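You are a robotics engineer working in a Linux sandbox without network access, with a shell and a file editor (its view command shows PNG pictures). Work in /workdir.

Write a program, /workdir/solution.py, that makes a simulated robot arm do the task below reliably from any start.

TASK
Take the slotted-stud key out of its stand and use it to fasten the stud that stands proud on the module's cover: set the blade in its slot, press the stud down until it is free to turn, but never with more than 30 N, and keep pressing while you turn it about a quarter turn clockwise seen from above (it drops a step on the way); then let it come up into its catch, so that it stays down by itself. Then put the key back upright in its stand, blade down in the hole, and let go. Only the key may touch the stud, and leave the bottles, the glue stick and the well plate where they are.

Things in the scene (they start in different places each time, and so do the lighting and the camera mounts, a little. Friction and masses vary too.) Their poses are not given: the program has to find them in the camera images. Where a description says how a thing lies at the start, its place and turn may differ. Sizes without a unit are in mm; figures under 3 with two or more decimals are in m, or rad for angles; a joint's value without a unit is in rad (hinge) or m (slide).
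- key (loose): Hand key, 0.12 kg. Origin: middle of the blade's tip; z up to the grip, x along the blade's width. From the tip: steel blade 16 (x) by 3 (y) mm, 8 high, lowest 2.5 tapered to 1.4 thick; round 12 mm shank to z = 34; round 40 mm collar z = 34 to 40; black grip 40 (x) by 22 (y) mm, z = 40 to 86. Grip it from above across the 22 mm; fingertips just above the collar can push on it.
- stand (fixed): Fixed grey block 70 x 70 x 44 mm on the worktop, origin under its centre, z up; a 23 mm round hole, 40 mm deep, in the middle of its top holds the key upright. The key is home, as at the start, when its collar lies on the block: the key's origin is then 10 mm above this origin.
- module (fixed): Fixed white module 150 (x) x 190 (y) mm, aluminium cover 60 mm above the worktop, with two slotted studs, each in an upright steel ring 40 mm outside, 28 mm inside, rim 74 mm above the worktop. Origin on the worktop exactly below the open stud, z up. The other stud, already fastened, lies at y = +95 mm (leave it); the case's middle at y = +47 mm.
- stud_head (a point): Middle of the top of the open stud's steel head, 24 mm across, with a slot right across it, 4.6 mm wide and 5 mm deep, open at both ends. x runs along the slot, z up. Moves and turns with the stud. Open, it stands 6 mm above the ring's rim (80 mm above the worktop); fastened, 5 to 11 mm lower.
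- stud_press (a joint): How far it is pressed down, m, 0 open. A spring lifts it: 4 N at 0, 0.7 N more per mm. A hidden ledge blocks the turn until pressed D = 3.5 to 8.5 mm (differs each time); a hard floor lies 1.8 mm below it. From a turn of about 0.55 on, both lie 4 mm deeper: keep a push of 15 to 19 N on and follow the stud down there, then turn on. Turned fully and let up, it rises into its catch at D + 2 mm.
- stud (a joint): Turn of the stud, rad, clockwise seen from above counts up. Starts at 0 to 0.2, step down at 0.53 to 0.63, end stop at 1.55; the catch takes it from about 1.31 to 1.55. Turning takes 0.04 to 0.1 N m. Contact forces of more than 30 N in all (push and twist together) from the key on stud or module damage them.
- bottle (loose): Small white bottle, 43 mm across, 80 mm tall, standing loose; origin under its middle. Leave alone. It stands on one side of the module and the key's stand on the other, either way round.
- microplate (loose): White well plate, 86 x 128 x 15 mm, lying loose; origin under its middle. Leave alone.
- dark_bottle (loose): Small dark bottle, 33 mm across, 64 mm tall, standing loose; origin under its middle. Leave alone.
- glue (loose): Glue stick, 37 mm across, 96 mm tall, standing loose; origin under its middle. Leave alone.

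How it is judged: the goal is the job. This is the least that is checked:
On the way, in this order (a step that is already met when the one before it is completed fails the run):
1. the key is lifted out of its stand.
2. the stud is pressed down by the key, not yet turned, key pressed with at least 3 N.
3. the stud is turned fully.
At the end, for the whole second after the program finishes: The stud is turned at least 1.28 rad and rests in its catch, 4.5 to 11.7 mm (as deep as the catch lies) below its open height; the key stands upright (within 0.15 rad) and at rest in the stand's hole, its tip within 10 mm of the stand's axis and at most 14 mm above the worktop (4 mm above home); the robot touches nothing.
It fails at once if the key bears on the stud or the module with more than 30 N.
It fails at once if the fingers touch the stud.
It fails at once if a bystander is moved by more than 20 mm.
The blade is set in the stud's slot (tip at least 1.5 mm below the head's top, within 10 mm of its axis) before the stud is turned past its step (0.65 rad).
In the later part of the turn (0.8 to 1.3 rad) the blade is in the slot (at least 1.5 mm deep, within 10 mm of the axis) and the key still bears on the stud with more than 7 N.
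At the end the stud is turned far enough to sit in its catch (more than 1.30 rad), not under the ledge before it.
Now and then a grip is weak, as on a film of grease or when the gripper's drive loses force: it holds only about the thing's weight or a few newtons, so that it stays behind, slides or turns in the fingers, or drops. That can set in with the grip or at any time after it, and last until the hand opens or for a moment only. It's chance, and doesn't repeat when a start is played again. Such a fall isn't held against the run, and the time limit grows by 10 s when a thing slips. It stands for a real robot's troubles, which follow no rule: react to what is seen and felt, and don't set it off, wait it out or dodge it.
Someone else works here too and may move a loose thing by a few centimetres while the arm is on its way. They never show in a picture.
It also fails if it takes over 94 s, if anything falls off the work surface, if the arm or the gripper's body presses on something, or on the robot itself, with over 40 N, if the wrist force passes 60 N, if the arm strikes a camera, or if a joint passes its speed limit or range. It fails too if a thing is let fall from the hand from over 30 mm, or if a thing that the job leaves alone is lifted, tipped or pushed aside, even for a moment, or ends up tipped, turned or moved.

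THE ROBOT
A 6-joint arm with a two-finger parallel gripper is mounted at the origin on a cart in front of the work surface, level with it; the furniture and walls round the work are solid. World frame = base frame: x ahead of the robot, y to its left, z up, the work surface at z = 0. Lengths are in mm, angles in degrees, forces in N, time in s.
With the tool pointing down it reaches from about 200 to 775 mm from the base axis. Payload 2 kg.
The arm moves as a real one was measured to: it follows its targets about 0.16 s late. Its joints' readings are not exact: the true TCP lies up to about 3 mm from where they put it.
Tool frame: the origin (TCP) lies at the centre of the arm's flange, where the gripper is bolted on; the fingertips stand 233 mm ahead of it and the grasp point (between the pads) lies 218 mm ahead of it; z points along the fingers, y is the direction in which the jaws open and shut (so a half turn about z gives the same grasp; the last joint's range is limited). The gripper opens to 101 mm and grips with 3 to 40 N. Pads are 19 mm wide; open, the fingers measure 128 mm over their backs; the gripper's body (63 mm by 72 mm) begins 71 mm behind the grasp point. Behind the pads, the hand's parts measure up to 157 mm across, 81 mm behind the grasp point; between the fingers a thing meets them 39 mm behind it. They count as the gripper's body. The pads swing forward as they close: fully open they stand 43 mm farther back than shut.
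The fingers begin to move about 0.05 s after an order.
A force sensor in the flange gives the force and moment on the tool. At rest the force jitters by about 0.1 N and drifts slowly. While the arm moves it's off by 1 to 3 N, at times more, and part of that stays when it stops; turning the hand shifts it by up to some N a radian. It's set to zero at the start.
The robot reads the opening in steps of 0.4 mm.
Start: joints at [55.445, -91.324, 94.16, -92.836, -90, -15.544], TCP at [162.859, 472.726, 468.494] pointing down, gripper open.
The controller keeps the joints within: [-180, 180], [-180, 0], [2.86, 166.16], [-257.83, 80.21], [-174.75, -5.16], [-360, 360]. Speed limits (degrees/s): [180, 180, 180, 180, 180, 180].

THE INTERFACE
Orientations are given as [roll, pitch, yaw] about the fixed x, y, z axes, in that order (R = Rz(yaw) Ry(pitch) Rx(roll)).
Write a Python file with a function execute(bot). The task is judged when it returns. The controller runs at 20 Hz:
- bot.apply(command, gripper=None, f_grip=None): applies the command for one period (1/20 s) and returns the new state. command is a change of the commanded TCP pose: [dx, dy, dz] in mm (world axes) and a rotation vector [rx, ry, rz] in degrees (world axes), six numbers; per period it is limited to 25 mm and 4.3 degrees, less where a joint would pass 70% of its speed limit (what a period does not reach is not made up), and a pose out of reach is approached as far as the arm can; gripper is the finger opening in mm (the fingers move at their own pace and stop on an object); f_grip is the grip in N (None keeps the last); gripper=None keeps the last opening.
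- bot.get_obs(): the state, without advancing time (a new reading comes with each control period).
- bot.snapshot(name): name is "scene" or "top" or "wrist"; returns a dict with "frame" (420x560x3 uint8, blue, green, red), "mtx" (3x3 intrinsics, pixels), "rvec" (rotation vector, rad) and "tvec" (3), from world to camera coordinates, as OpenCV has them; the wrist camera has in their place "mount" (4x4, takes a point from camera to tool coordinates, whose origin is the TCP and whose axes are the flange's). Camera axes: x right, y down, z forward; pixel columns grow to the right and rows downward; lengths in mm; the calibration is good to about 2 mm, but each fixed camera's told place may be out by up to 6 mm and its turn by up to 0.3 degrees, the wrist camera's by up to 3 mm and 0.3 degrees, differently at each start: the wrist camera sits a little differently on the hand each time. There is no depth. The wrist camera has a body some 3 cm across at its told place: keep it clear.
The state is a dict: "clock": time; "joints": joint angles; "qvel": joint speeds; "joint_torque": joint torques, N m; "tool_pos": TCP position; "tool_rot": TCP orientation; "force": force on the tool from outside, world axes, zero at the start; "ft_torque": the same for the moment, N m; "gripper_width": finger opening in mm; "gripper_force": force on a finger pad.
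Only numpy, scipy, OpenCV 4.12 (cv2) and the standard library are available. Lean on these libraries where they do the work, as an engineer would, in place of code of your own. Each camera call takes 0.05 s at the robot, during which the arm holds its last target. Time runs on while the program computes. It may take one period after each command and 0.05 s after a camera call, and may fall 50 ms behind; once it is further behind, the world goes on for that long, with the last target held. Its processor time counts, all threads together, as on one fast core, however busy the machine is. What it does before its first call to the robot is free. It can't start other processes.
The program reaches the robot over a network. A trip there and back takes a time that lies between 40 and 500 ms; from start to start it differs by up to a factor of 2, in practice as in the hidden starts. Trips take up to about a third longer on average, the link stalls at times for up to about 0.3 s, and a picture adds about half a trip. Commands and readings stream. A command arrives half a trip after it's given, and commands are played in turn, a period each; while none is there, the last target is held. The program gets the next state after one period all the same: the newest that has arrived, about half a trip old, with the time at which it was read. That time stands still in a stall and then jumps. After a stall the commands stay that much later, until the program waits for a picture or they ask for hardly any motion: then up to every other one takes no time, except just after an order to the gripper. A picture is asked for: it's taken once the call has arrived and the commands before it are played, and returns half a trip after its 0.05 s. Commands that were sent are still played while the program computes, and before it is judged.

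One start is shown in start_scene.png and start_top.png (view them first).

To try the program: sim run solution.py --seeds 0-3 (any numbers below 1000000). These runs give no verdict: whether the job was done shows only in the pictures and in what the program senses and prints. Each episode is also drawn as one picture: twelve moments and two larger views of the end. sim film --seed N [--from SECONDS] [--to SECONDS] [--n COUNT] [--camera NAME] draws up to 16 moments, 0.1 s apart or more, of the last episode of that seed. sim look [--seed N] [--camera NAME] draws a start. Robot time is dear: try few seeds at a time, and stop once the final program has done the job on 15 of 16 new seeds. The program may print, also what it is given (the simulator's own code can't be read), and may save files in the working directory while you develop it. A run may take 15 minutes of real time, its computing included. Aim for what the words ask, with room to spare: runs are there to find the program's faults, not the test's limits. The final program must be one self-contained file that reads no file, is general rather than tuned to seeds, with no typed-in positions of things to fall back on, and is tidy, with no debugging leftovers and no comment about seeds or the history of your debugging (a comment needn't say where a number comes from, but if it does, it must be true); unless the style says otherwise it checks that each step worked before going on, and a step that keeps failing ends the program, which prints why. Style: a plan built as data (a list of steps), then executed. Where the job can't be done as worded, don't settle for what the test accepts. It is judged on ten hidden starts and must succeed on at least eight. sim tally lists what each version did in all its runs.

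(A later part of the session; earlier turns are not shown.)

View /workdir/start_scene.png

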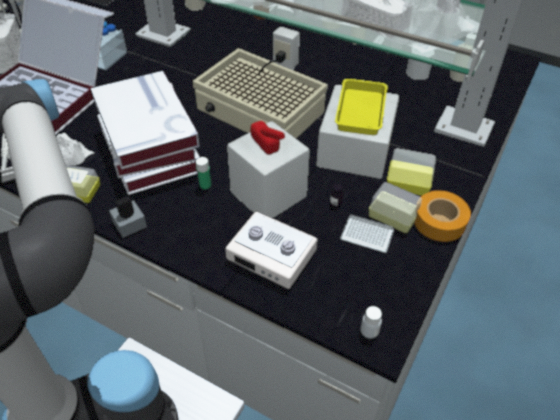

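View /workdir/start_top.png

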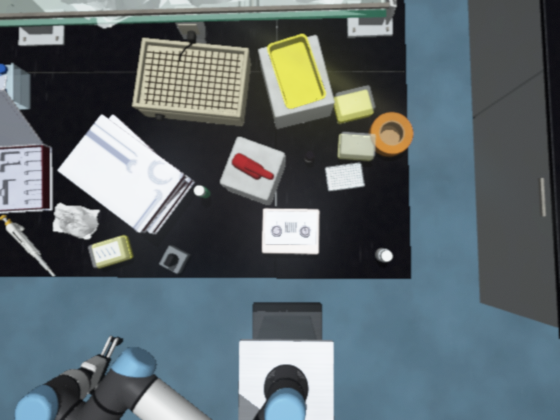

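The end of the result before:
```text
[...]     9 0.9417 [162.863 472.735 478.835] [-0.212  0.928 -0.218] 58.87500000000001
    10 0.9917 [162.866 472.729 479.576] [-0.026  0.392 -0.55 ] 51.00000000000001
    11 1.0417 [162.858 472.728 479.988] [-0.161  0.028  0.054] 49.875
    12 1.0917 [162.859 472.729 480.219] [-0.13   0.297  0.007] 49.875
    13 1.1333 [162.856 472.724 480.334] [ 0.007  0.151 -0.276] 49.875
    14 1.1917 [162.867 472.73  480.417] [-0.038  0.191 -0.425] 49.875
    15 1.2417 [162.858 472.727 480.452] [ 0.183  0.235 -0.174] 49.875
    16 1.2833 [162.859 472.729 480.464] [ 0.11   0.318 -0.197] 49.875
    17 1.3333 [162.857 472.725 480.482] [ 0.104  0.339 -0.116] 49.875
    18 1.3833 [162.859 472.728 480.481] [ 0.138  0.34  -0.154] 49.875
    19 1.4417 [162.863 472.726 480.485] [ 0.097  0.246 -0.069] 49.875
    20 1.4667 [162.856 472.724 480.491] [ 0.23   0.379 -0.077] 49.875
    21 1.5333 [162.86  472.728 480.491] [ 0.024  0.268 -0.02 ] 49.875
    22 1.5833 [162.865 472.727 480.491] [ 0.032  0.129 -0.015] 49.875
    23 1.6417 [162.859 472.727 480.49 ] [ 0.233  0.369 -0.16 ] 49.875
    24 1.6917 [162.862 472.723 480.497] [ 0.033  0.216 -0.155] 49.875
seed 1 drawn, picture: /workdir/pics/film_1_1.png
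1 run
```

```bash
cd /workdir; cat > t.py <<'E'
import pickle,cv2,numpy as np
S=pickle.load(open('d/first.pkl','rb'))
def rect(s,z,x0,x1,y0,y1,res):
    xs=np.arange(x1,x0,-res); ys=np.arange(y1,y0,-res)
    X,Y=np.meshgrid(xs,ys,indexing='ij'); P=np.stack([X,Y,X*0+z],-1).reshape(-1,3)
    uv=cv2.projectPoints(P,s['rvec'],s['tvec'],s['mtx'],None)[0].reshape(*X.shape,2).astype('f4')
    return cv2.remap(s['frame'],uv,None,cv2.INTER_CUBIC)
a=rect(S['top'],60,300,800,-450,450,.7);b=rect(S['scene'],60,300,800,-450,450,.7)
cv2.imwrite('m.png',np.vstack([a,b]))
for n in ('top','scene'):
    R=cv2.Rodrigues(S[n]['rvec'])[0]; print(-R.T@S[n]['tvec'])
E
python3 t.py
```

View /workdir/m.png

View /workdir/pics/film_1_1.png

```text
[ 485.91862102   11.41138931 1381.25650308]
[-273.67619587 -454.92050828 1177.89933663]
```

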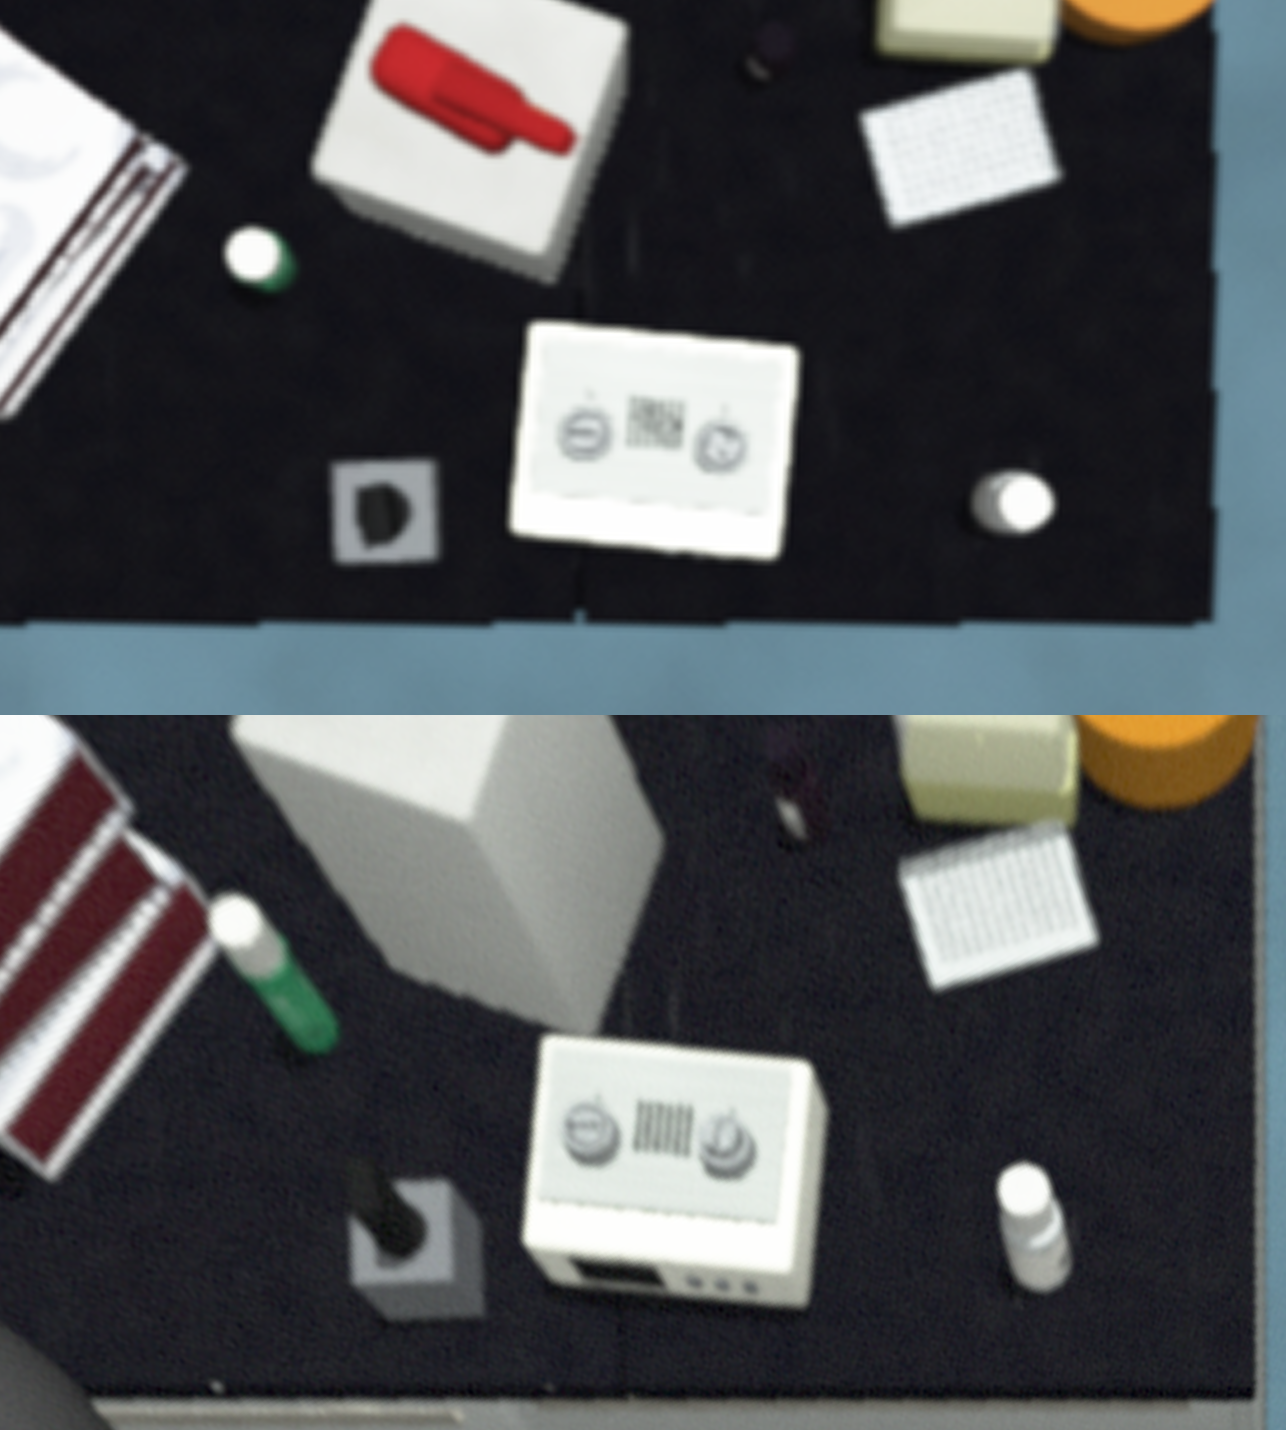

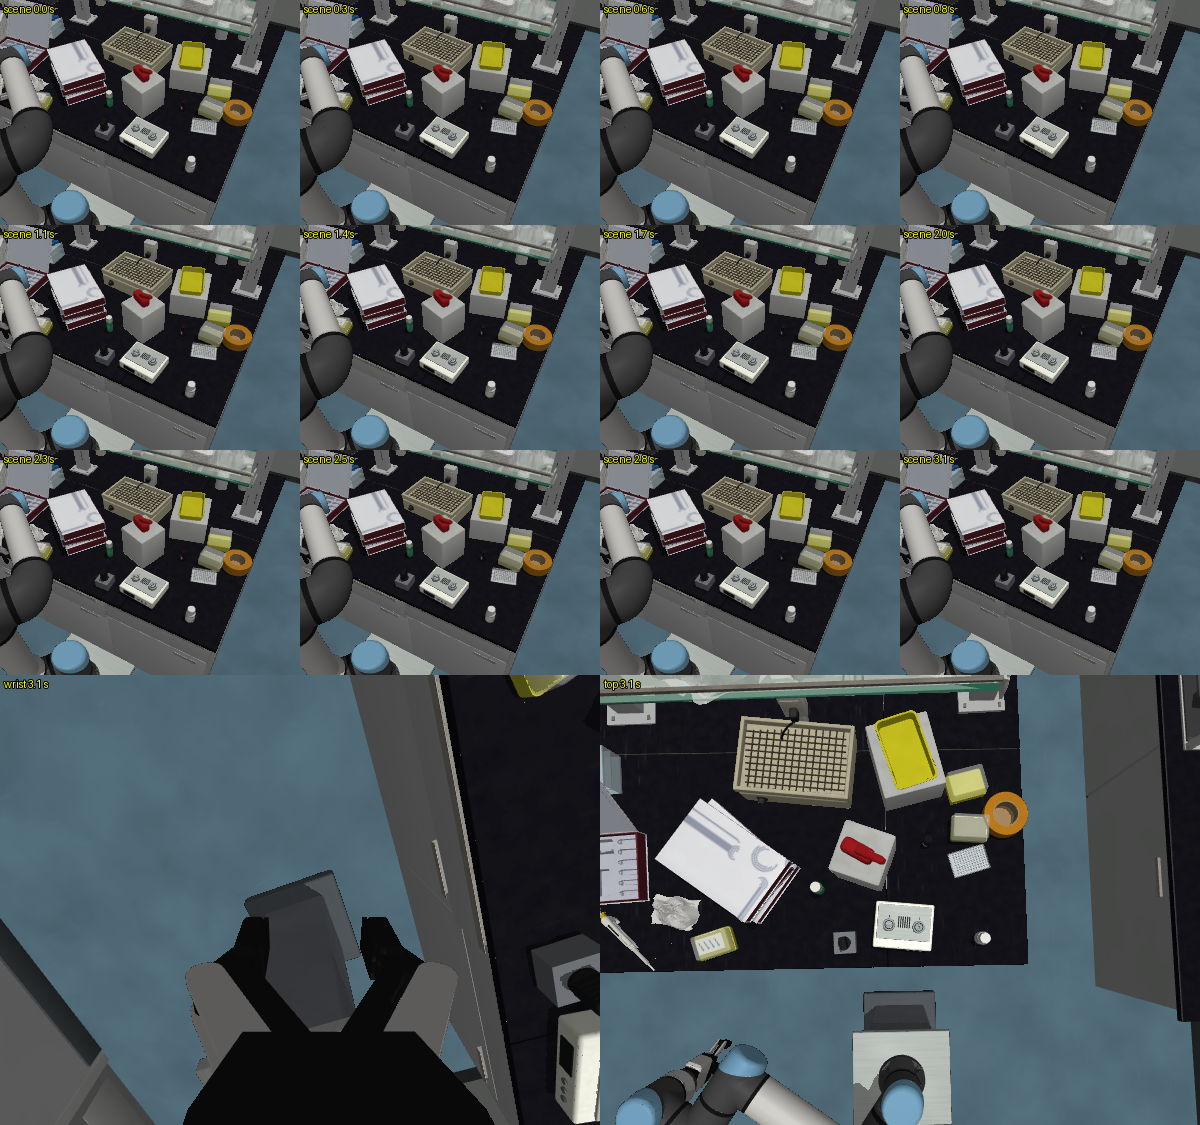

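```bash
cd /workdir; cat > p1.py <<'E'
import numpy as np, pickle
def execute(bot):
    np.set_printoptions(precision=2,suppress=True,linewidth=200)
    o=bot.get_obs(); cur=np.r_[o['tool_pos'],o['tool_rot'][2]]; V=[]
    def mv(t,g=None,v=300,w=70):
        nonlocal cur
        t=np.array(t,float); d=t-cur; T=max(np.linalg.norm(d[:3])/v,abs(d[3])/w)*1.5+.2; n=int(T*20)
        s=np.linspace(0,1,n+1); s=s*s*(3-2*s)
        for k in np.diff(s): o=bot.apply([*(d[:3]*k),0,0,d[3]*k],gripper=g,f_grip=40)
        cur=t
        for i in range(10): o=bot.apply([0]*6)
        return o
    def snap(tag):
        s=bot.snapshot('wrist'); o=bot.get_obs(); V.append((tag,s,o)); print(tag,o['clock'],cur,o['tool_pos'],o['tool_rot'],o['force'],o['ft_torque'],o['gripper_width'])
    mv([442,180,400,60]); snap('k')
    mv([442,180,340,60]); snap('k')
    mv([442,180,340,0]); snap('k')
    mv([442,180,340,-90]); snap('k')
    mv([487,-54,350,-90]); snap('s')
    mv([487,-54,350,0]); snap('s')
    mv([487,-54,310,0]); snap('s')
    mv([487,-54,350,90]); snap('s')
    mv([487,-54,350,180]); snap('s')
    mv([442,180,400,0],g=50);snap('k')
    mv([442,180,286,0],v=100);snap('k')
    mv([442,180,286,0],g=0);snap('g')
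    mv([442,180,380,0],v=100);snap('g')
    mv([487,-54,380,0]);snap('g')
    mv([487,-54,362,0]);snap('g')
    pickle.dump(V,open('d/v1.pkl','wb'))
E
sim run p1.py --seeds 1; python3 -c "
import pickle,cv2,numpy as np
V=pickle.load(open('d/v1.pkl','rb')); im=[v[1]['frame'] for v in V]
cv2.imwrite('m.png',np.vstack([np.hstack(im[i:i+3]) for i in range(0,9,3)]))
cv2.imwrite('m2.png',np.vstack([np.hstack(im[i:i+3]) for i in range(9,15,3)]))"
```

View /workdir/m.png

View /workdir/m2.png

```text
seed 1: ran (34.97 s)
  peaks (forces smoothed over 0.04 s; joint_speed as a share of its limit): {'wrist_N': 8.14, 'joint_speed': 0.43}
  printed:
    k 2.8833 [442. 180. 400.  60.] [442.   180.01 400.  ] [180.   0.  60.] [-1.3   0.47 -0.11] [-0.01  0.01  0.  ] 100.875
    k 4.0333 [442. 180. 340.  60.] [442.   180.   340.01] [-180.    0.   60.] [-0.68 -0.08  0.1 ] [-0.01  0.    0.01] 100.875
    k 6.15 [442. 180. 340.   0.] [442. 180. 340.] [180.  -0.   0.] [-5.03  0.02  0.6 ] [ 0.01  0.03 -0.01] 100.875
    k 8.9333 [442. 180. 340. -90.] [442. 180. 340.] [180.  -0. -90.] [-6.16  5.88  0.54] [ 0.02  0.03 -0.12] 100.875
    s 10.9417 [487. -54. 350. -90.] [487.   -53.99 349.99] [180.   0. -90.] [-5.67  6.33  0.05] [ 0.04  0.04 -0.11] 100.875
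    s 13.6833 [487. -54. 350.   0.] [487.   -54.   349.99] [180.  -0.  -0.] [-4.48  0.72  0.11] [-0.01  0.01 -0.02] 100.875
    s 14.7417 [487. -54. 310.   0.] [487.   -54.   310.01] [180.   0.  -0.] [-4.99  0.09  0.47] [ 0.    0.02 -0.03] 100.875
    s 17.5083 [487. -54. 350.  90.] [487. -54. 350.] [180.  -0.  90.] [ 1.08  1.46 -0.63] [ 0.    0.01 -0.01] 100.875
    s 20.3 [487. -54. 350. 180.] [487. -54. 350.] [-180.    0.  180.] [-0.17  6.75 -0.82] [ 0.01  0.01 -0.1 ] 100.875
    k 25.025 [442. 180. 400.   0.] [442. 180. 400.] [180.  -0.   0.] [-4.3  -0.23  0.13] [ 0.01  0.04 -0.02] 49.875
    k 27.6 [442. 180. 286.   0.] [442. 180. 286.] [180.   0.  -0.] [-4.6  -0.15  0.22] [ 0.    0.03 -0.03] 49.875
    g 28.4583 [442. 180. 286.   0.] [442.02 179.98 286.33] [179.99  -0.04   0.  ] [-6.77 -0.99  6.81] [-0.38  0.73  0.04] 22.5
    g 30.725 [442. 180. 380.   0.] [441.99 180.   379.89] [180.     0.02  -0.  ] [-4.35  0.52 -1.84] [ 0.01  0.02 -0.02] 22.5
    g 32.7333 [487. -54. 380.   0.] [486.99 -53.99 379.89] [-179.99    0.02   -0.  ] [-5.17  0.4  -1.08] [-0.    0.02 -0.02] 22.5
    g 33.6417 [487. -54. 362.   0.] [486.99 -53.99 361.9 ] [-179.99    0.02    0.  ] [-4.96 -0.13 -0.54] [-0.02  0.03 -0.04] 22.5
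seed 1 drawn, picture: /workdir/pics/film_2_1.png
1 run
```

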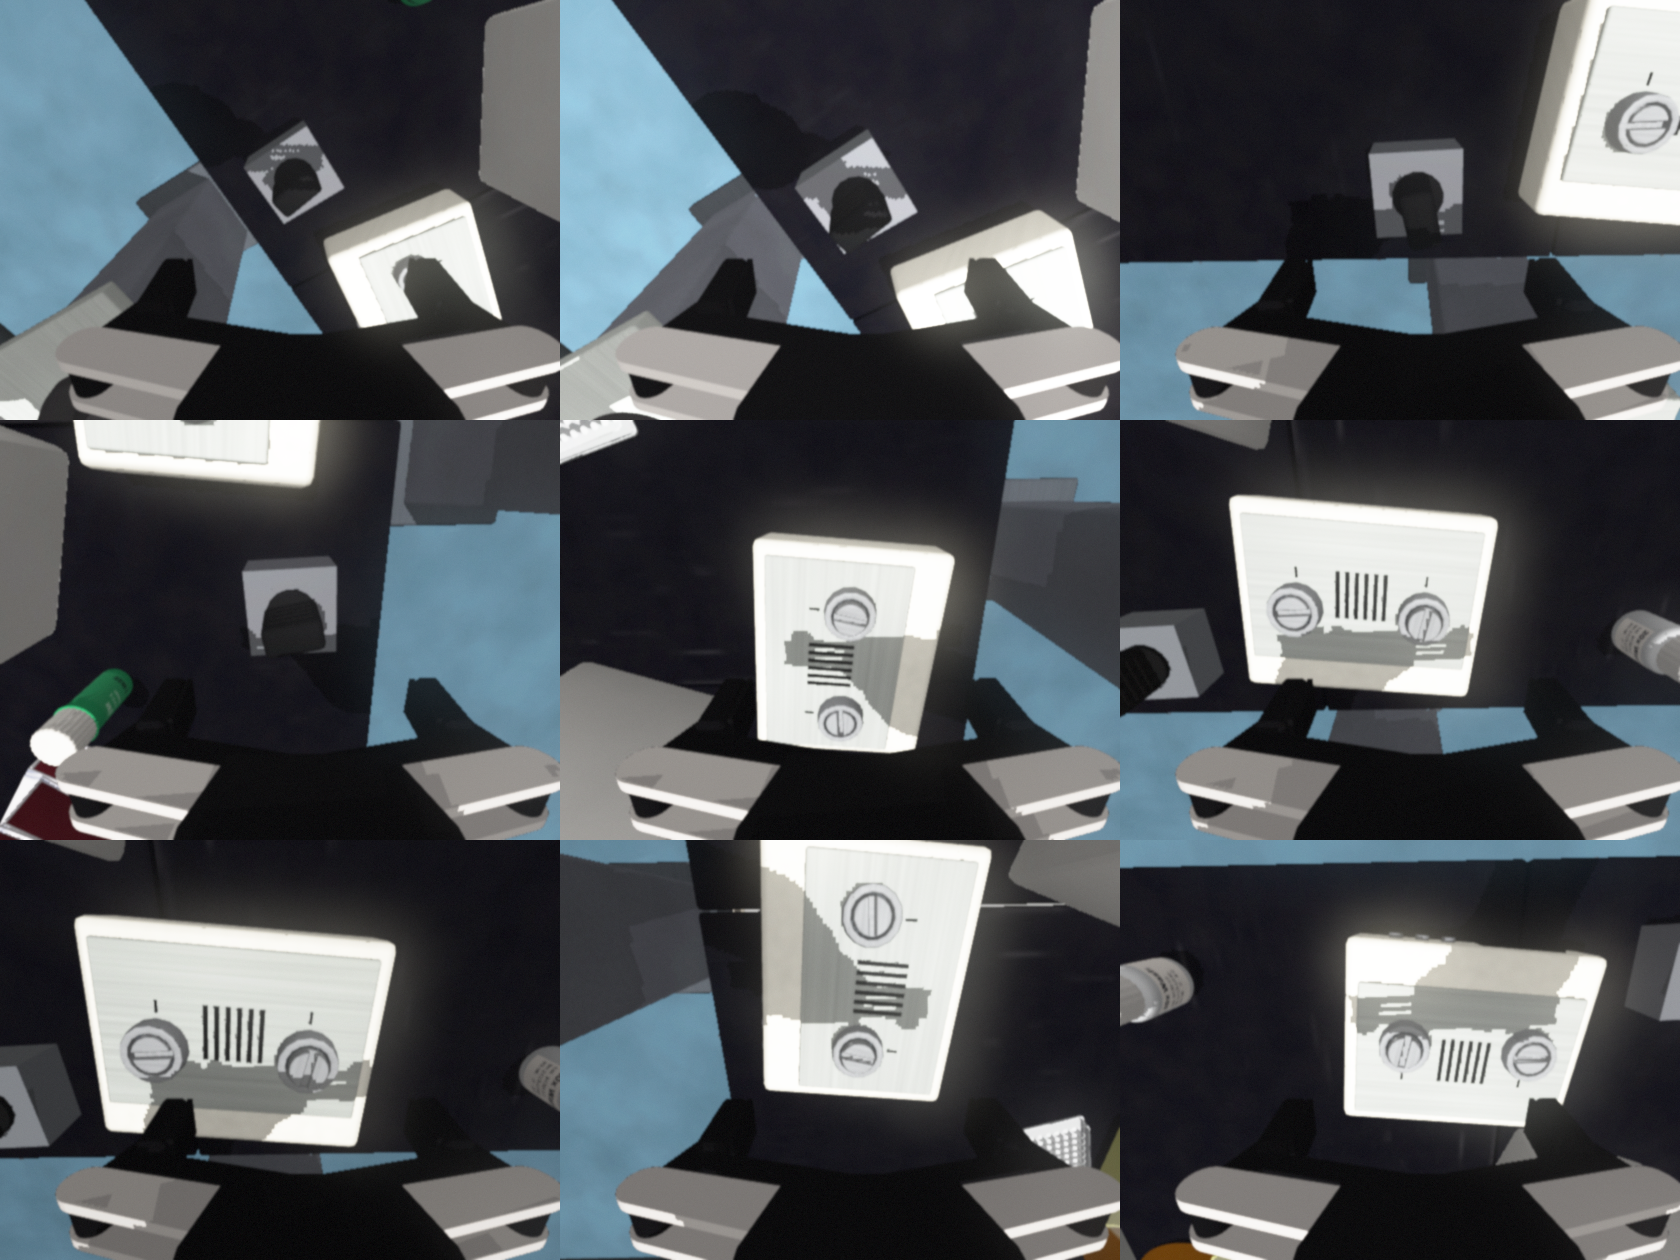

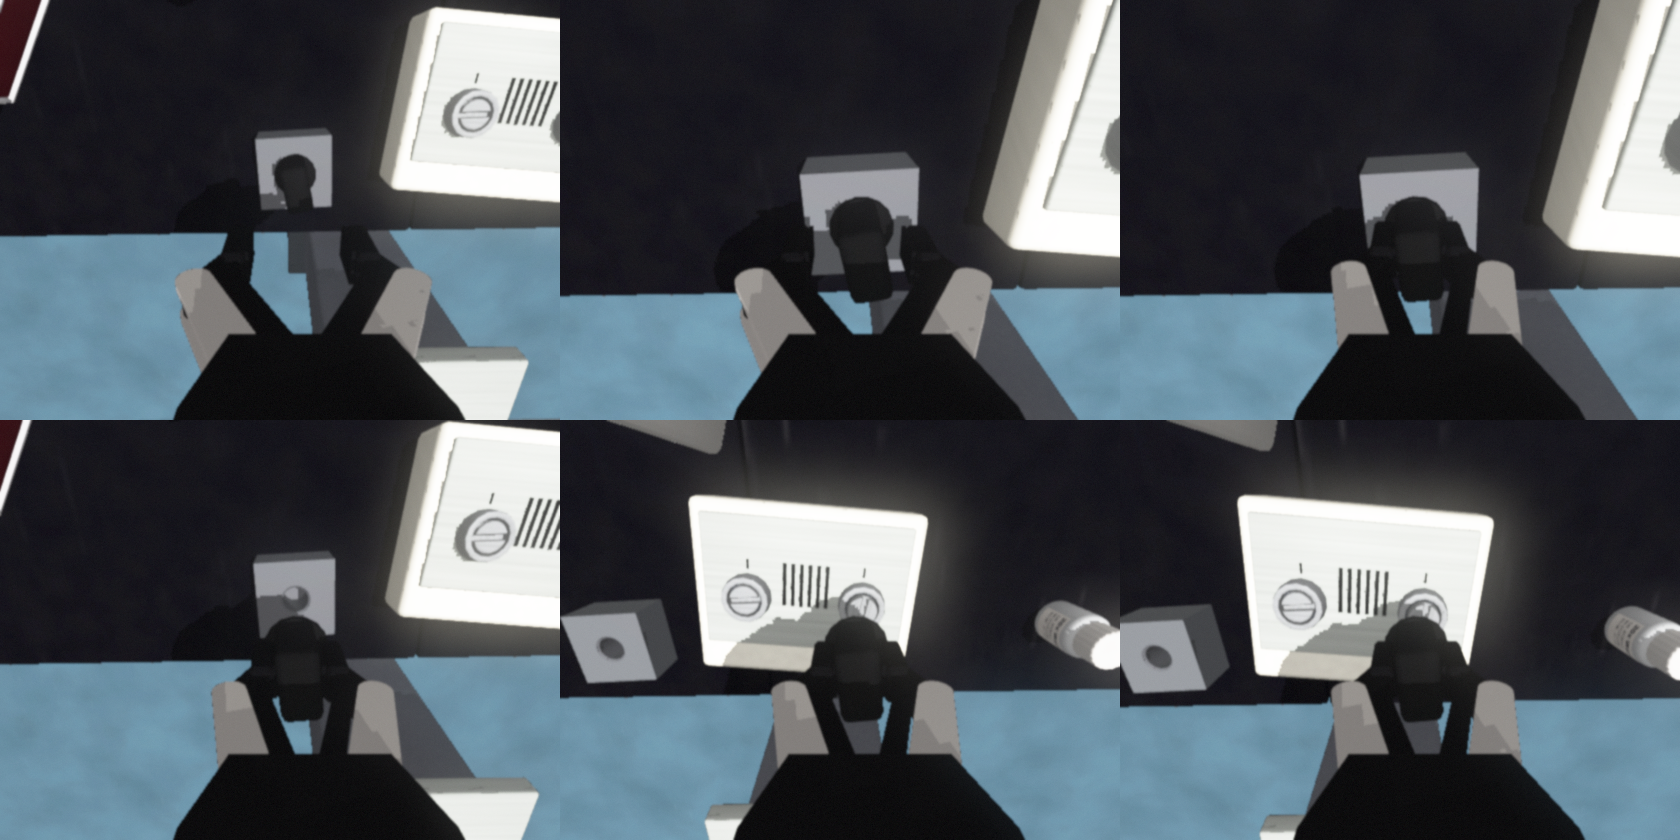

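```bash
cd /workdir; cat > lib.py <<'E'
import pickle,cv2,numpy as np
from scipy.spatial.transform import Rotation as Ro
def cam(s,o):
    T=np.eye(4); T[:3,:3]=Ro.from_euler('xyz',o['tool_rot'],degrees=True).as_matrix(); T[:3,3]=o['tool_pos']
    return np.linalg.inv(T@s['mount'])
def rect(s,o,z,cx,cy,hx,hy,res):
    C=cam(s,o)
    xs=np.arange(cx+hx,cx-hx,-res); ys=np.arange(cy+hy,cy-hy,-res)
    X,Y=np.meshgrid(xs,ys,indexing='ij'); P=np.stack([X,Y,X*0+z],-1)
    q=(P@C[:3,:3].T+C[:3,3])@s['mtx'].T
    return cv2.remap(s['frame'],(q[...,:2]/q[...,2:]).astype('f4'),None,cv2.INTER_CUBIC)
E
python3 -c "
from lib import *
V=pickle.load(open('d/v1.pkl','rb'))
a=[rect(v[1],v[2],80,487,-54,32,32,.2) for v in V[4:9]]
b=[rect(v[1],v[2],74,493,41,32,32,.2) for v in V[4:9]]
c=[np.clip(rect(v[1],v[2],96,442,180,64,64,.4)*3.,0,255).astype('u1') for v in V[:4]+[V[10]]]
cv2.imwrite('m.png',np.vstack([np.hstack(a),np.hstack(b),np.hstack(c)]))
cv2.imwrite('m2.png',rect(V[6][1],V[6][2],60,487,-5,90,110,.2))"
```

View /workdir/m.png

View /workdir/m2.png

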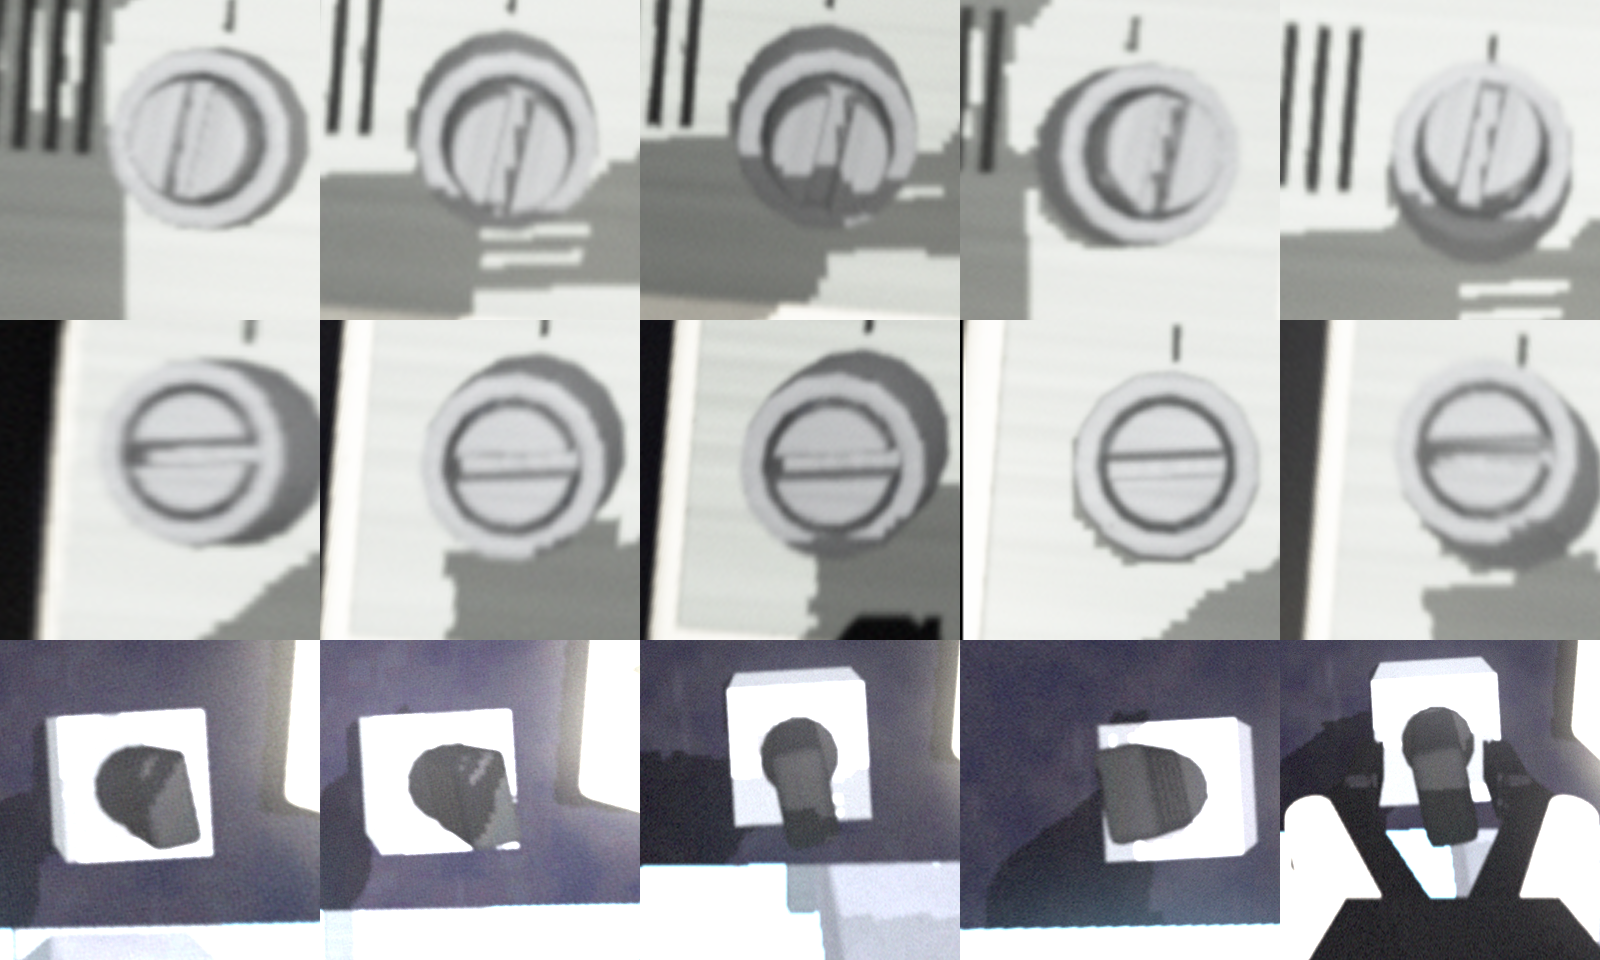

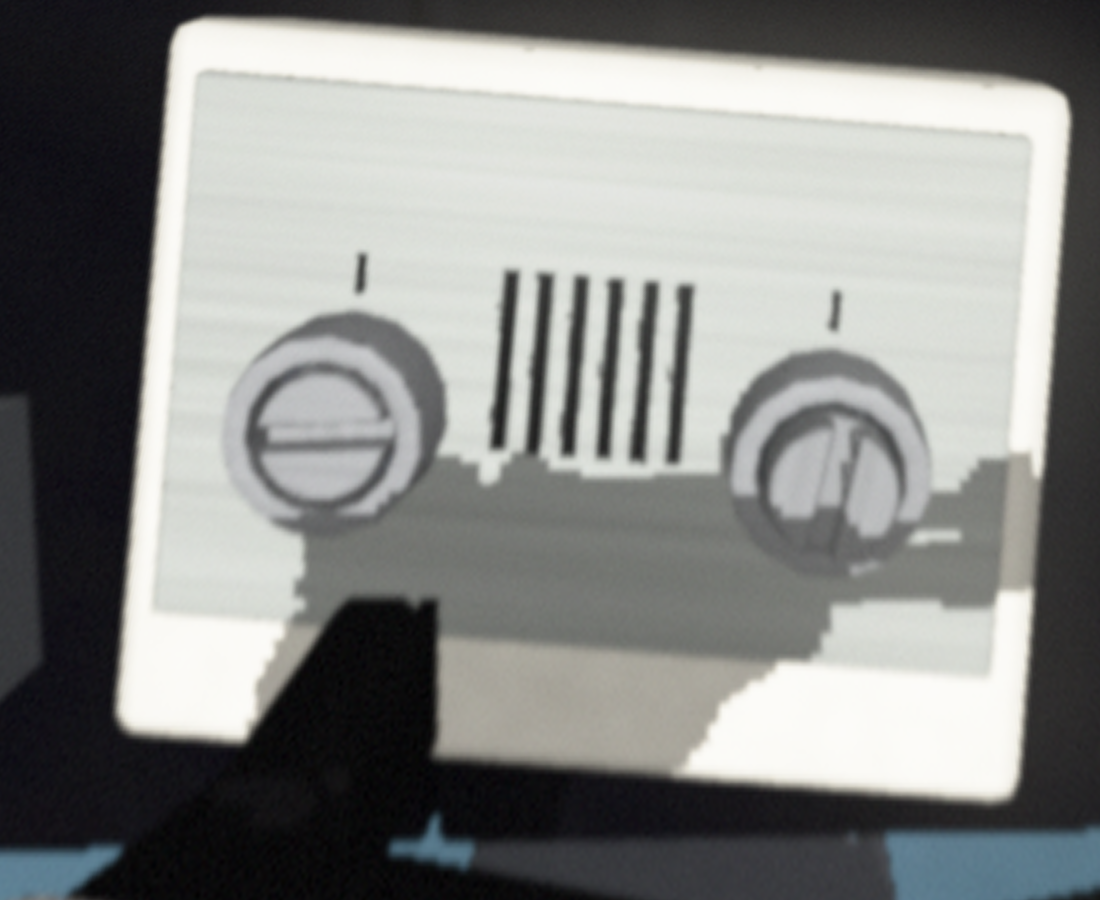

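```bash
cd /workdir; mkdir -p d/top; for s in $(seq 10 49); do f=$(sim look --seed $s --camera top | awk '{print $2}'); mv $f d/top/$s.png; done; for i in 1 2 3 4 5 6; do cp pics/look_$i.png d/top/$i.png; done
cat > t2.py <<'E'
import pickle,cv2,numpy as np,glob,time
S=pickle.load(open('d/first.pkl','rb'))['top']
def rect(s,img,z,res):
    xs=np.arange(200,800,res); ys=np.arange(-700,700,res)
    X,Y=np.meshgrid(xs,ys,indexing='ij'); P=np.stack([X,Y,X*0+z],-1).astype('f8')
    R=cv2.Rodrigues(s['rvec'])[0]; q=(P@R.T+s['tvec'])@s['mtx'].T
    uv=(q[...,:2]/q[...,2:]).astype('f4')
    return cv2.remap(img,uv,None,cv2.INTER_LINEAR),xs,ys,uv
def mod(u,v):
    t=1.*((abs(u)<75)&(abs(v)<95))
    for c in(-47.5,47.5): t[np.hypot(u,v-c)<19]=.7
    return t
def stand(u,v): return 1.*((abs(u)<35)&(abs(v)<35)&(np.hypot(u,v)>21))
def find(img,z,fn,half,angs,res):
    g,xs,ys,uv=rect(S,img,z,res); n=int(half/res); a=np.arange(-n,n+1)*res; X,Y=np.meshgrid(a,a,indexing='ij')
    best=None
    for t in angs:
        c,s=np.cos(np.radians(t)),np.sin(np.radians(t))
        T=cv2.GaussianBlur(fn(c*X+s*Y,-s*X+c*Y).astype('f4'),(0,0),2.5/res)
        m=cv2.matchTemplate(cv2.copyMakeBorder(g,n,n,n,n,cv2.BORDER_REPLICATE),T,cv2.TM_CCOEFF_NORMED)
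        if best is None: best=m; A=m*0+t
        else: A[m>best]=t; best=np.maximum(best,m)
    i,j=np.unravel_index(best.argmax(),best.shape); sc=best[i,j]
    cv2.circle(best,(int(j),int(i)),int(70/res),-1,-1)
    return xs[i],ys[j],A[i,j],sc,best.max(),uv[i,j]
out=[]
for f in sorted(glob.glob('d/top/*')):
    im=cv2.imread(f); g=im.min(2).astype('f4'); t=time.time()
    a=find(g,60,mod,115,range(-90,90,6),4); b=find(np.sqrt(g),44,stand,48,range(-45,45,10),3)
    print(f,np.round(a[:5],2),np.round(b[:5],2),round(time.time()-t,2))
    for r in(a,b): cv2.circle(im,tuple(int(x) for x in r[5]),4,(0,0,255),-1)
    out.append(im[150:300,130:430])
out+=[out[0]*0]*(48-len(out))
cv2.imwrite('m.png',np.vstack([np.hstack(out[i:i+6]) for i in range(0,48,6)]))
E
python3 t2.py
```

View /workdir/m.png

```text
d/top/1.png [492.    -8.    -6.     0.99   0.62] [440.   185.     5.     0.93   0.56] 0.09
d/top/10.png [468.   -44.   -12.     0.97   0.66] [ 485.   -304.     -5.      0.95    0.56] 0.07
d/top/11.png [460.    -4.   -24.     0.97   0.67] [ 5.54e+02  2.36e+02 -5.00e+00  8.90e-01  5.50e-01] 0.07
d/top/12.png [536.    40.   -18.     0.89   0.63] [482.   329.   -15.     0.94   0.55] 0.06
d/top/13.png [484.   -52.    42.     0.99   0.65] [488.   197.    15.     0.94   0.55] 0.06
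d/top/14.png [488.   -12.    -6.     0.96   0.66] [ 389.   -364.    -25.      0.89    0.54] 0.06
d/top/15.png [496.   -80.    18.     0.97   0.64] [ 389.   -247.      5.      0.92    0.55] 0.06
d/top/16.png [520.   -12.    -6.     0.94   0.63] [509.   332.    15.     0.93   0.56] 0.06
d/top/17.png [500.   -20.   -24.     0.99   0.64] [ 497.   -295.     -5.      0.91    0.55] 0.06
d/top/18.png [ 460.   -112.     30.      0.98    0.63] [416.   290.   -25.     0.92   0.55] 0.06
d/top/19.png [508.    36.   -24.     0.95   0.62] [494.   305.    -5.     0.96   0.56] 0.06
d/top/2.png [548.   -60.   -24.     0.97   0.6 ] [ 512.   -325.    -15.      0.86    0.55] 0.07
d/top/20.png [536.   -16.   -12.     0.88   0.7 ] [ 437.   -196.    -25.      0.93    0.55] 0.06
d/top/21.png [528.    20.   -24.     0.9    0.68] [ 479.   -292.      5.      0.95    0.56] 0.07
d/top/22.png [ 496.   -140.     12.      0.94    0.65] [380.   302.   -25.     0.87   0.55] 0.07
d/top/23.png [512.   -80.   -36.     0.98   0.57] [ 443.   -286.     -5.      0.86    0.56] 0.07
d/top/24.png [452.    64.    24.     0.96   0.64] [ 539.   -307.     -5.      0.94    0.55] 0.06
d/top/25.png [560.   -76.   -30.     0.9    0.63] [ 470.   -268.     25.      0.93    0.55] 0.07
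d/top/26.png [516.   -20.     0.     0.95   0.66] [488.   224.    15.     0.93   0.56] 0.06
d/top/27.png [528.    44.   -12.     0.94   0.64] [476.   380.     5.     0.93   0.56] 0.07
d/top/28.png [556.    48.   -24.     0.88   0.59] [548.   317.    15.     0.92   0.55] 0.07
d/top/29.png [460.    32.     6.     0.98   0.63] [440.   203.     5.     0.95   0.58] 0.06
d/top/3.png [584.   -76.   -36.     0.94   0.68] [500.   200.   -25.     0.93   0.57] 0.08
d/top/30.png [456.   -28.     0.     0.96   0.63] [ 488.   -283.      5.      0.92    0.56] 0.06
d/top/31.png [544.   -28.     0.     0.93   0.61] [530.   320.    25.     0.91   0.56] 0.06
d/top/32.png [456.   -28.    24.     0.97   0.6 ] [428.   221.   -25.     0.95   0.55] 0.07
d/top/33.png [480.    -8.   -12.     0.96   0.66] [446.   290.   -25.     0.91   0.54] 0.06
d/top/34.png [416.     0.    -6.     0.96   0.64] [ 455.   -226.     15.      0.94    0.55] 0.06
d/top/35.png [384.   108.    18.     0.95   0.63] [ 458.   -235.    -25.      0.93    0.55] 0.06
d/top/36.png [444.    32.    -6.     0.97   0.65] [497.   278.    -5.     0.96   0.56] 0.06
d/top/37.png [512.    16.   -24.     0.92   0.65] [ 476.   -292.     25.      0.95    0.55] 0.06
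d/top/38.png [508.    16.    24.     0.94   0.65] [452.   377.    15.     0.9    0.55] 0.06
d/top/39.png [520.    -8.   -12.     0.96   0.62] [ 446.   -328.      5.      0.91    0.55] 0.06
d/top/4.png [488.    24.   -12.     0.95   0.61] [440.   302.    25.     0.92   0.55] 0.06
d/top/40.png [532.     0.   -24.     0.92   0.65] [ 422.   -328.    -25.      0.92    0.55] 0.06
d/top/41.png [384.    60.     0.     0.97   0.66] [431.   326.   -25.     0.94   0.57] 0.06
d/top/42.png [540.   -84.   -12.     0.95   0.64] [ 440.   -313.     25.      0.91    0.56] 0.06
d/top/43.png [416.   -16.    30.     0.95   0.64] [425.   380.   -25.     0.92   0.56] 0.06
d/top/44.png [396.    60.    24.     0.93   0.63] [434.   341.   -25.     0.9    0.56] 0.06
d/top/45.png [436.   -28.    24.     0.97   0.62] [395.   284.    15.     0.91   0.56] 0.06
d/top/46.png [440.   -28.     6.     0.95   0.65] [470.   302.    -5.     0.92   0.54] 0.06
d/top/47.png [544.    8.  -18.    0.9   0.6] [470.   359.    15.     0.91   0.55] 0.06
d/top/48.png [468.   -36.     0.     0.98   0.66] [ 521.   -220.    -25.      0.94    0.55] 0.07
d/top/49.png [424.   -28.    24.     0.97   0.65] [467.   254.     5.     0.94   0.55] 0.07
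d/top/5.png [536.    28.   -12.     0.89   0.62] [ 485.   -358.    -15.      0.94    0.56] 0.06
d/top/6.png [516.    -8.    -6.     0.95   0.63] [ 380.   -286.     15.      0.87    0.56] 0.06
```

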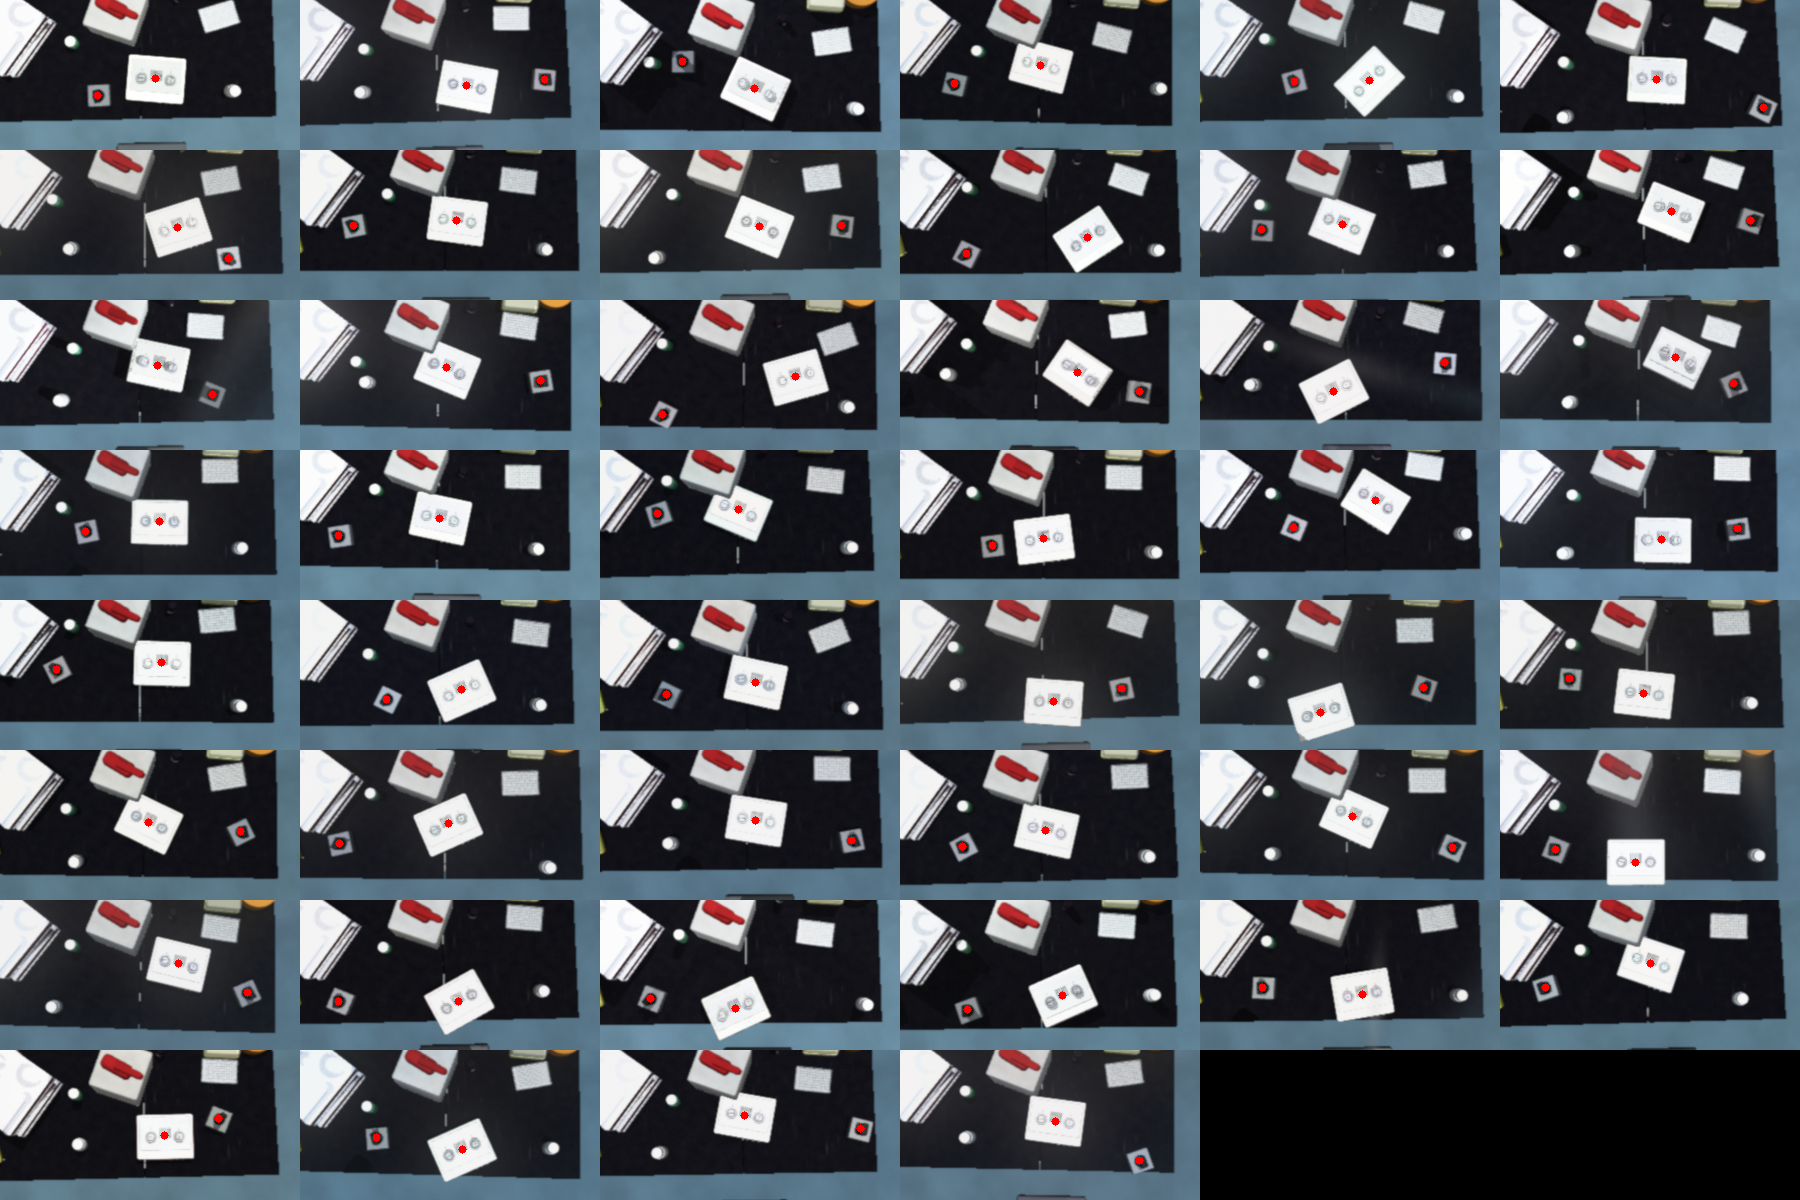

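```bash
cd /workdir; cat > vis.py <<'E'
import cv2
import numpy as np
from scipy.optimize import minimize
from scipy.spatial.transform import Rotation

STAND_TOP = 44.0
COVER, RIM, HEAD = 60.0, 74.0, 80.0
STUD_PITCH = 95.0
HOME_TIP = 10.0
COLLAR_TOP, KEY_TOP = 40.0, 86.0


class StepFailed(Exception):
    pass


def turned(xy, yaw):
    c, s = np.cos(np.radians(yaw)), np.sin(np.radians(yaw))
    return np.asarray(xy, float) @ np.array([[c, s], [-s, c]])


def wrap(angle, period=180.0):
    return (angle + period / 2) % period - period / 2


class View:
    def __init__(self, shot, camera_to_world):
        self.frame = shot["frame"]
        self.eye = camera_to_world[:3, 3]
        self.axes = camera_to_world[:3, :3]
        self.matrix = shot["mtx"] @ self.axes.T
        self.tone = np.log(cv2.cvtColor(self.frame, cv2.COLOR_BGR2GRAY).astype(np.float32) + 20)

    def sample(self, points, image=None):
        rays = (points - self.eye) @ self.matrix.T
        pixels = rays[..., :2] / rays[..., 2:]
        return map_coordinates(self.tone if image is None else image, [pixels[..., 1], pixels[..., 0]], order=1, mode="nearest")

from scipy.ndimage import map_coordinates, gaussian_filter1d

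def arc(radius, z, sign, start=0, stop=360, count=48):
    a = np.radians(start + (np.arange(count) + 0.5) * (stop - start) / count)
    c, s = np.cos(a), np.sin(a)
    return np.column_stack([radius * c, radius * s, np.full(count, z), c, s, np.full(count, sign)])


def edge(distance, z, sign, normal, start, stop, count):
    xy = turned(np.column_stack([np.full(count, distance), np.linspace(start, stop, count)]), normal)
    return np.column_stack([xy, np.tile([z, *turned([1, 0], normal), sign], (count, 1))])

RING = np.vstack([arc(14, RIM, 1), arc(20, RIM, 0)])
OPEN_STUD = np.vstack([RING, arc(12, HEAD, -1)])
STAND = np.vstack([edge(35, STAND_TOP, -1, a, -31, 31, 16) for a in (0, 90, 180, 270)])
KEY = np.vstack([arc(20, HOME_TIP + COLLAR_TOP, 1, a - 45, a + 45, 12) for a in (90, 270)]
  + [edge(20, HOME_TIP + KEY_TOP, 1, a, -9, 9, 10) for a in (0, 180)]
  + [edge(11, HOME_TIP + KEY_TOP, 1, a, s*13, s*18, 4) for a in (90, 270) for s in (-1, 1)])


def outline_score(view, outline, centres, yaw, reach):
    points = np.zeros((len(centres), len(outline), 3))
    points[..., :2] = centres[:, None] + turned(outline[:, :2], yaw)
    points[..., 2] = outline[:, 2]
    step = np.column_stack([reach * turned(outline[:, 3:5], yaw), np.zeros(len(outline))])
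    rise = view.sample(points + step) - view.sample(points - step)
    rise = np.where(outline[:, 5] == 0, np.abs(rise), rise * outline[:, 5])
    return np.arcsinh(rise / 0.15).mean(axis=1)


def fit_outline(view, outline, centre, span, yaws=(0.0,), pitch=1.0):
    ticks = np.arange(-span, span + pitch / 2, pitch)
    centres = centre + np.stack(np.meshgrid(ticks, ticks), -1).reshape(-1, 2)
    scores = np.array([outline_score(view, outline, centres, yaw, pitch) for yaw in yaws])
    i, j = np.unravel_index(scores.argmax(), scores.shape)
    free = 3 if len(yaws) > 1 else 2
    start = np.array([*centres[j], yaws[i]])[:free]
    def cost(p):
        return -outline_score(view, outline, p[None, :2], p[2] if free == 3 else yaws[0], 0.8)[0]
    simplex = np.vstack([start, start + np.diag([0.6, 0.6, 3.0][:free])])
    best = minimize(cost, start, method="Nelder-Mead", options=dict(initial_simplex=simplex, xatol=0.02, fatol=1e-3))
    return best.x[:2], best.x[2] if free == 3 else yaws[0], -best.fun


def slot_direction(view, centre, z):
    angles = np.arange(-90, 90, 1.0)
    along, across = np.meshgrid(np.linspace(-9, 9, 19), np.arange(-6, 6.1, 0.25), indexing="ij")
    grid = np.stack([along, across], -1)
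    xy = centre + np.array([turned(grid, a) for a in angles])
    tone = view.sample(np.concatenate([xy, np.full((*xy.shape[:-1], 1), z)], -1))
    valley = gaussian_filter1d(tone, 2.5, axis=2, order=2)[..., 8:-8]
    strength = np.sort(valley, axis=1)[:, :14].mean(axis=1).max(axis=1)
    strength = gaussian_filter1d(strength, 1.5, mode="wrap")
    return angles[strength.argmax()], strength.max()*100
E
cat > t3.py <<'E'
from vis import *; from lib import cam; import pickle,time
V=pickle.load(open('d/v1.pkl','rb'))
for t,s,o in V[4:9]:
    v=View(s,np.linalg.inv(cam(s,o))); t0=time.time()
    a=fit_outline(v,OPEN_STUD,np.array([487,-54.]),14); b=fit_outline(v,RING,np.array([493,41.]),14)
    d=b[0]-a[0]
    print(v.eye.round(),a,b,np.hypot(*d).round(2),np.degrees(np.arctan2(-d[0],d[1])).round(2),slot_direction(v,a[0],80),slot_direction(v,b[0],72),time.time()-t0)
E
python3 t3.py
```

```text
[ 496. -140.  290.] (array([491.21978436, -60.33831224]), 0.0, np.float64(0.8523694438000905)) (array([498.57119961,  35.22479973]), 0.0, np.float64(0.9961055052949964)) 95.85 -4.4 (np.float64(-12.0), np.float32(0.8050809)) (np.float64(-88.0), np.float32(1.290763)) 0.1416304111480713
[573. -45. 290.] (array([488.23387375, -59.87403717]), 0.0, np.float64(0.8930208950103685)) (array([495.70263035,  34.70989295]), 0.0, np.float64(1.1081560922856803)) 94.88 -4.51 (np.float64(-14.0), np.float32(1.0874985)) (np.float64(-88.0), np.float32(1.1281412)) 0.12959623336791992
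[573. -45. 250.] (array([488.0067749 , -59.81359863]), 0.0, np.float64(0.8368240298425151)) (array([495.87466946,  34.62489843]), 0.0, np.float64(1.0893833114808875)) 94.77 -4.76 (np.float64(-13.0), np.float32(1.0363458)) (np.float64(-88.0), np.float32(1.6192038)) 0.1314387321472168
[478.  32. 290.] (array([488.79521527, -63.20229177]), 0.0, np.float64(0.8372779510652077)) (array([496.13419571,  31.89738312]), 0.0, np.float64(1.2809453768106926)) 95.38 -4.41 (np.float64(-13.0), np.float32(0.8708599)) (np.float64(-88.0), np.float32(1.7642852)) 0.15051937103271484
[401. -63. 290.] (array([491.30963135, -62.3324646 ]), 0.0, np.float64(0.7262812022854437)) (array([499.25956473,  32.17054014]), 0.0, np.float64(0.9548054804724592)) 94.84 -4.81 (np.float64(-13.0), np.float32(0.68907)) (np.float64(87.0), np.float32(0.60937)) 0.13656830787658691
```

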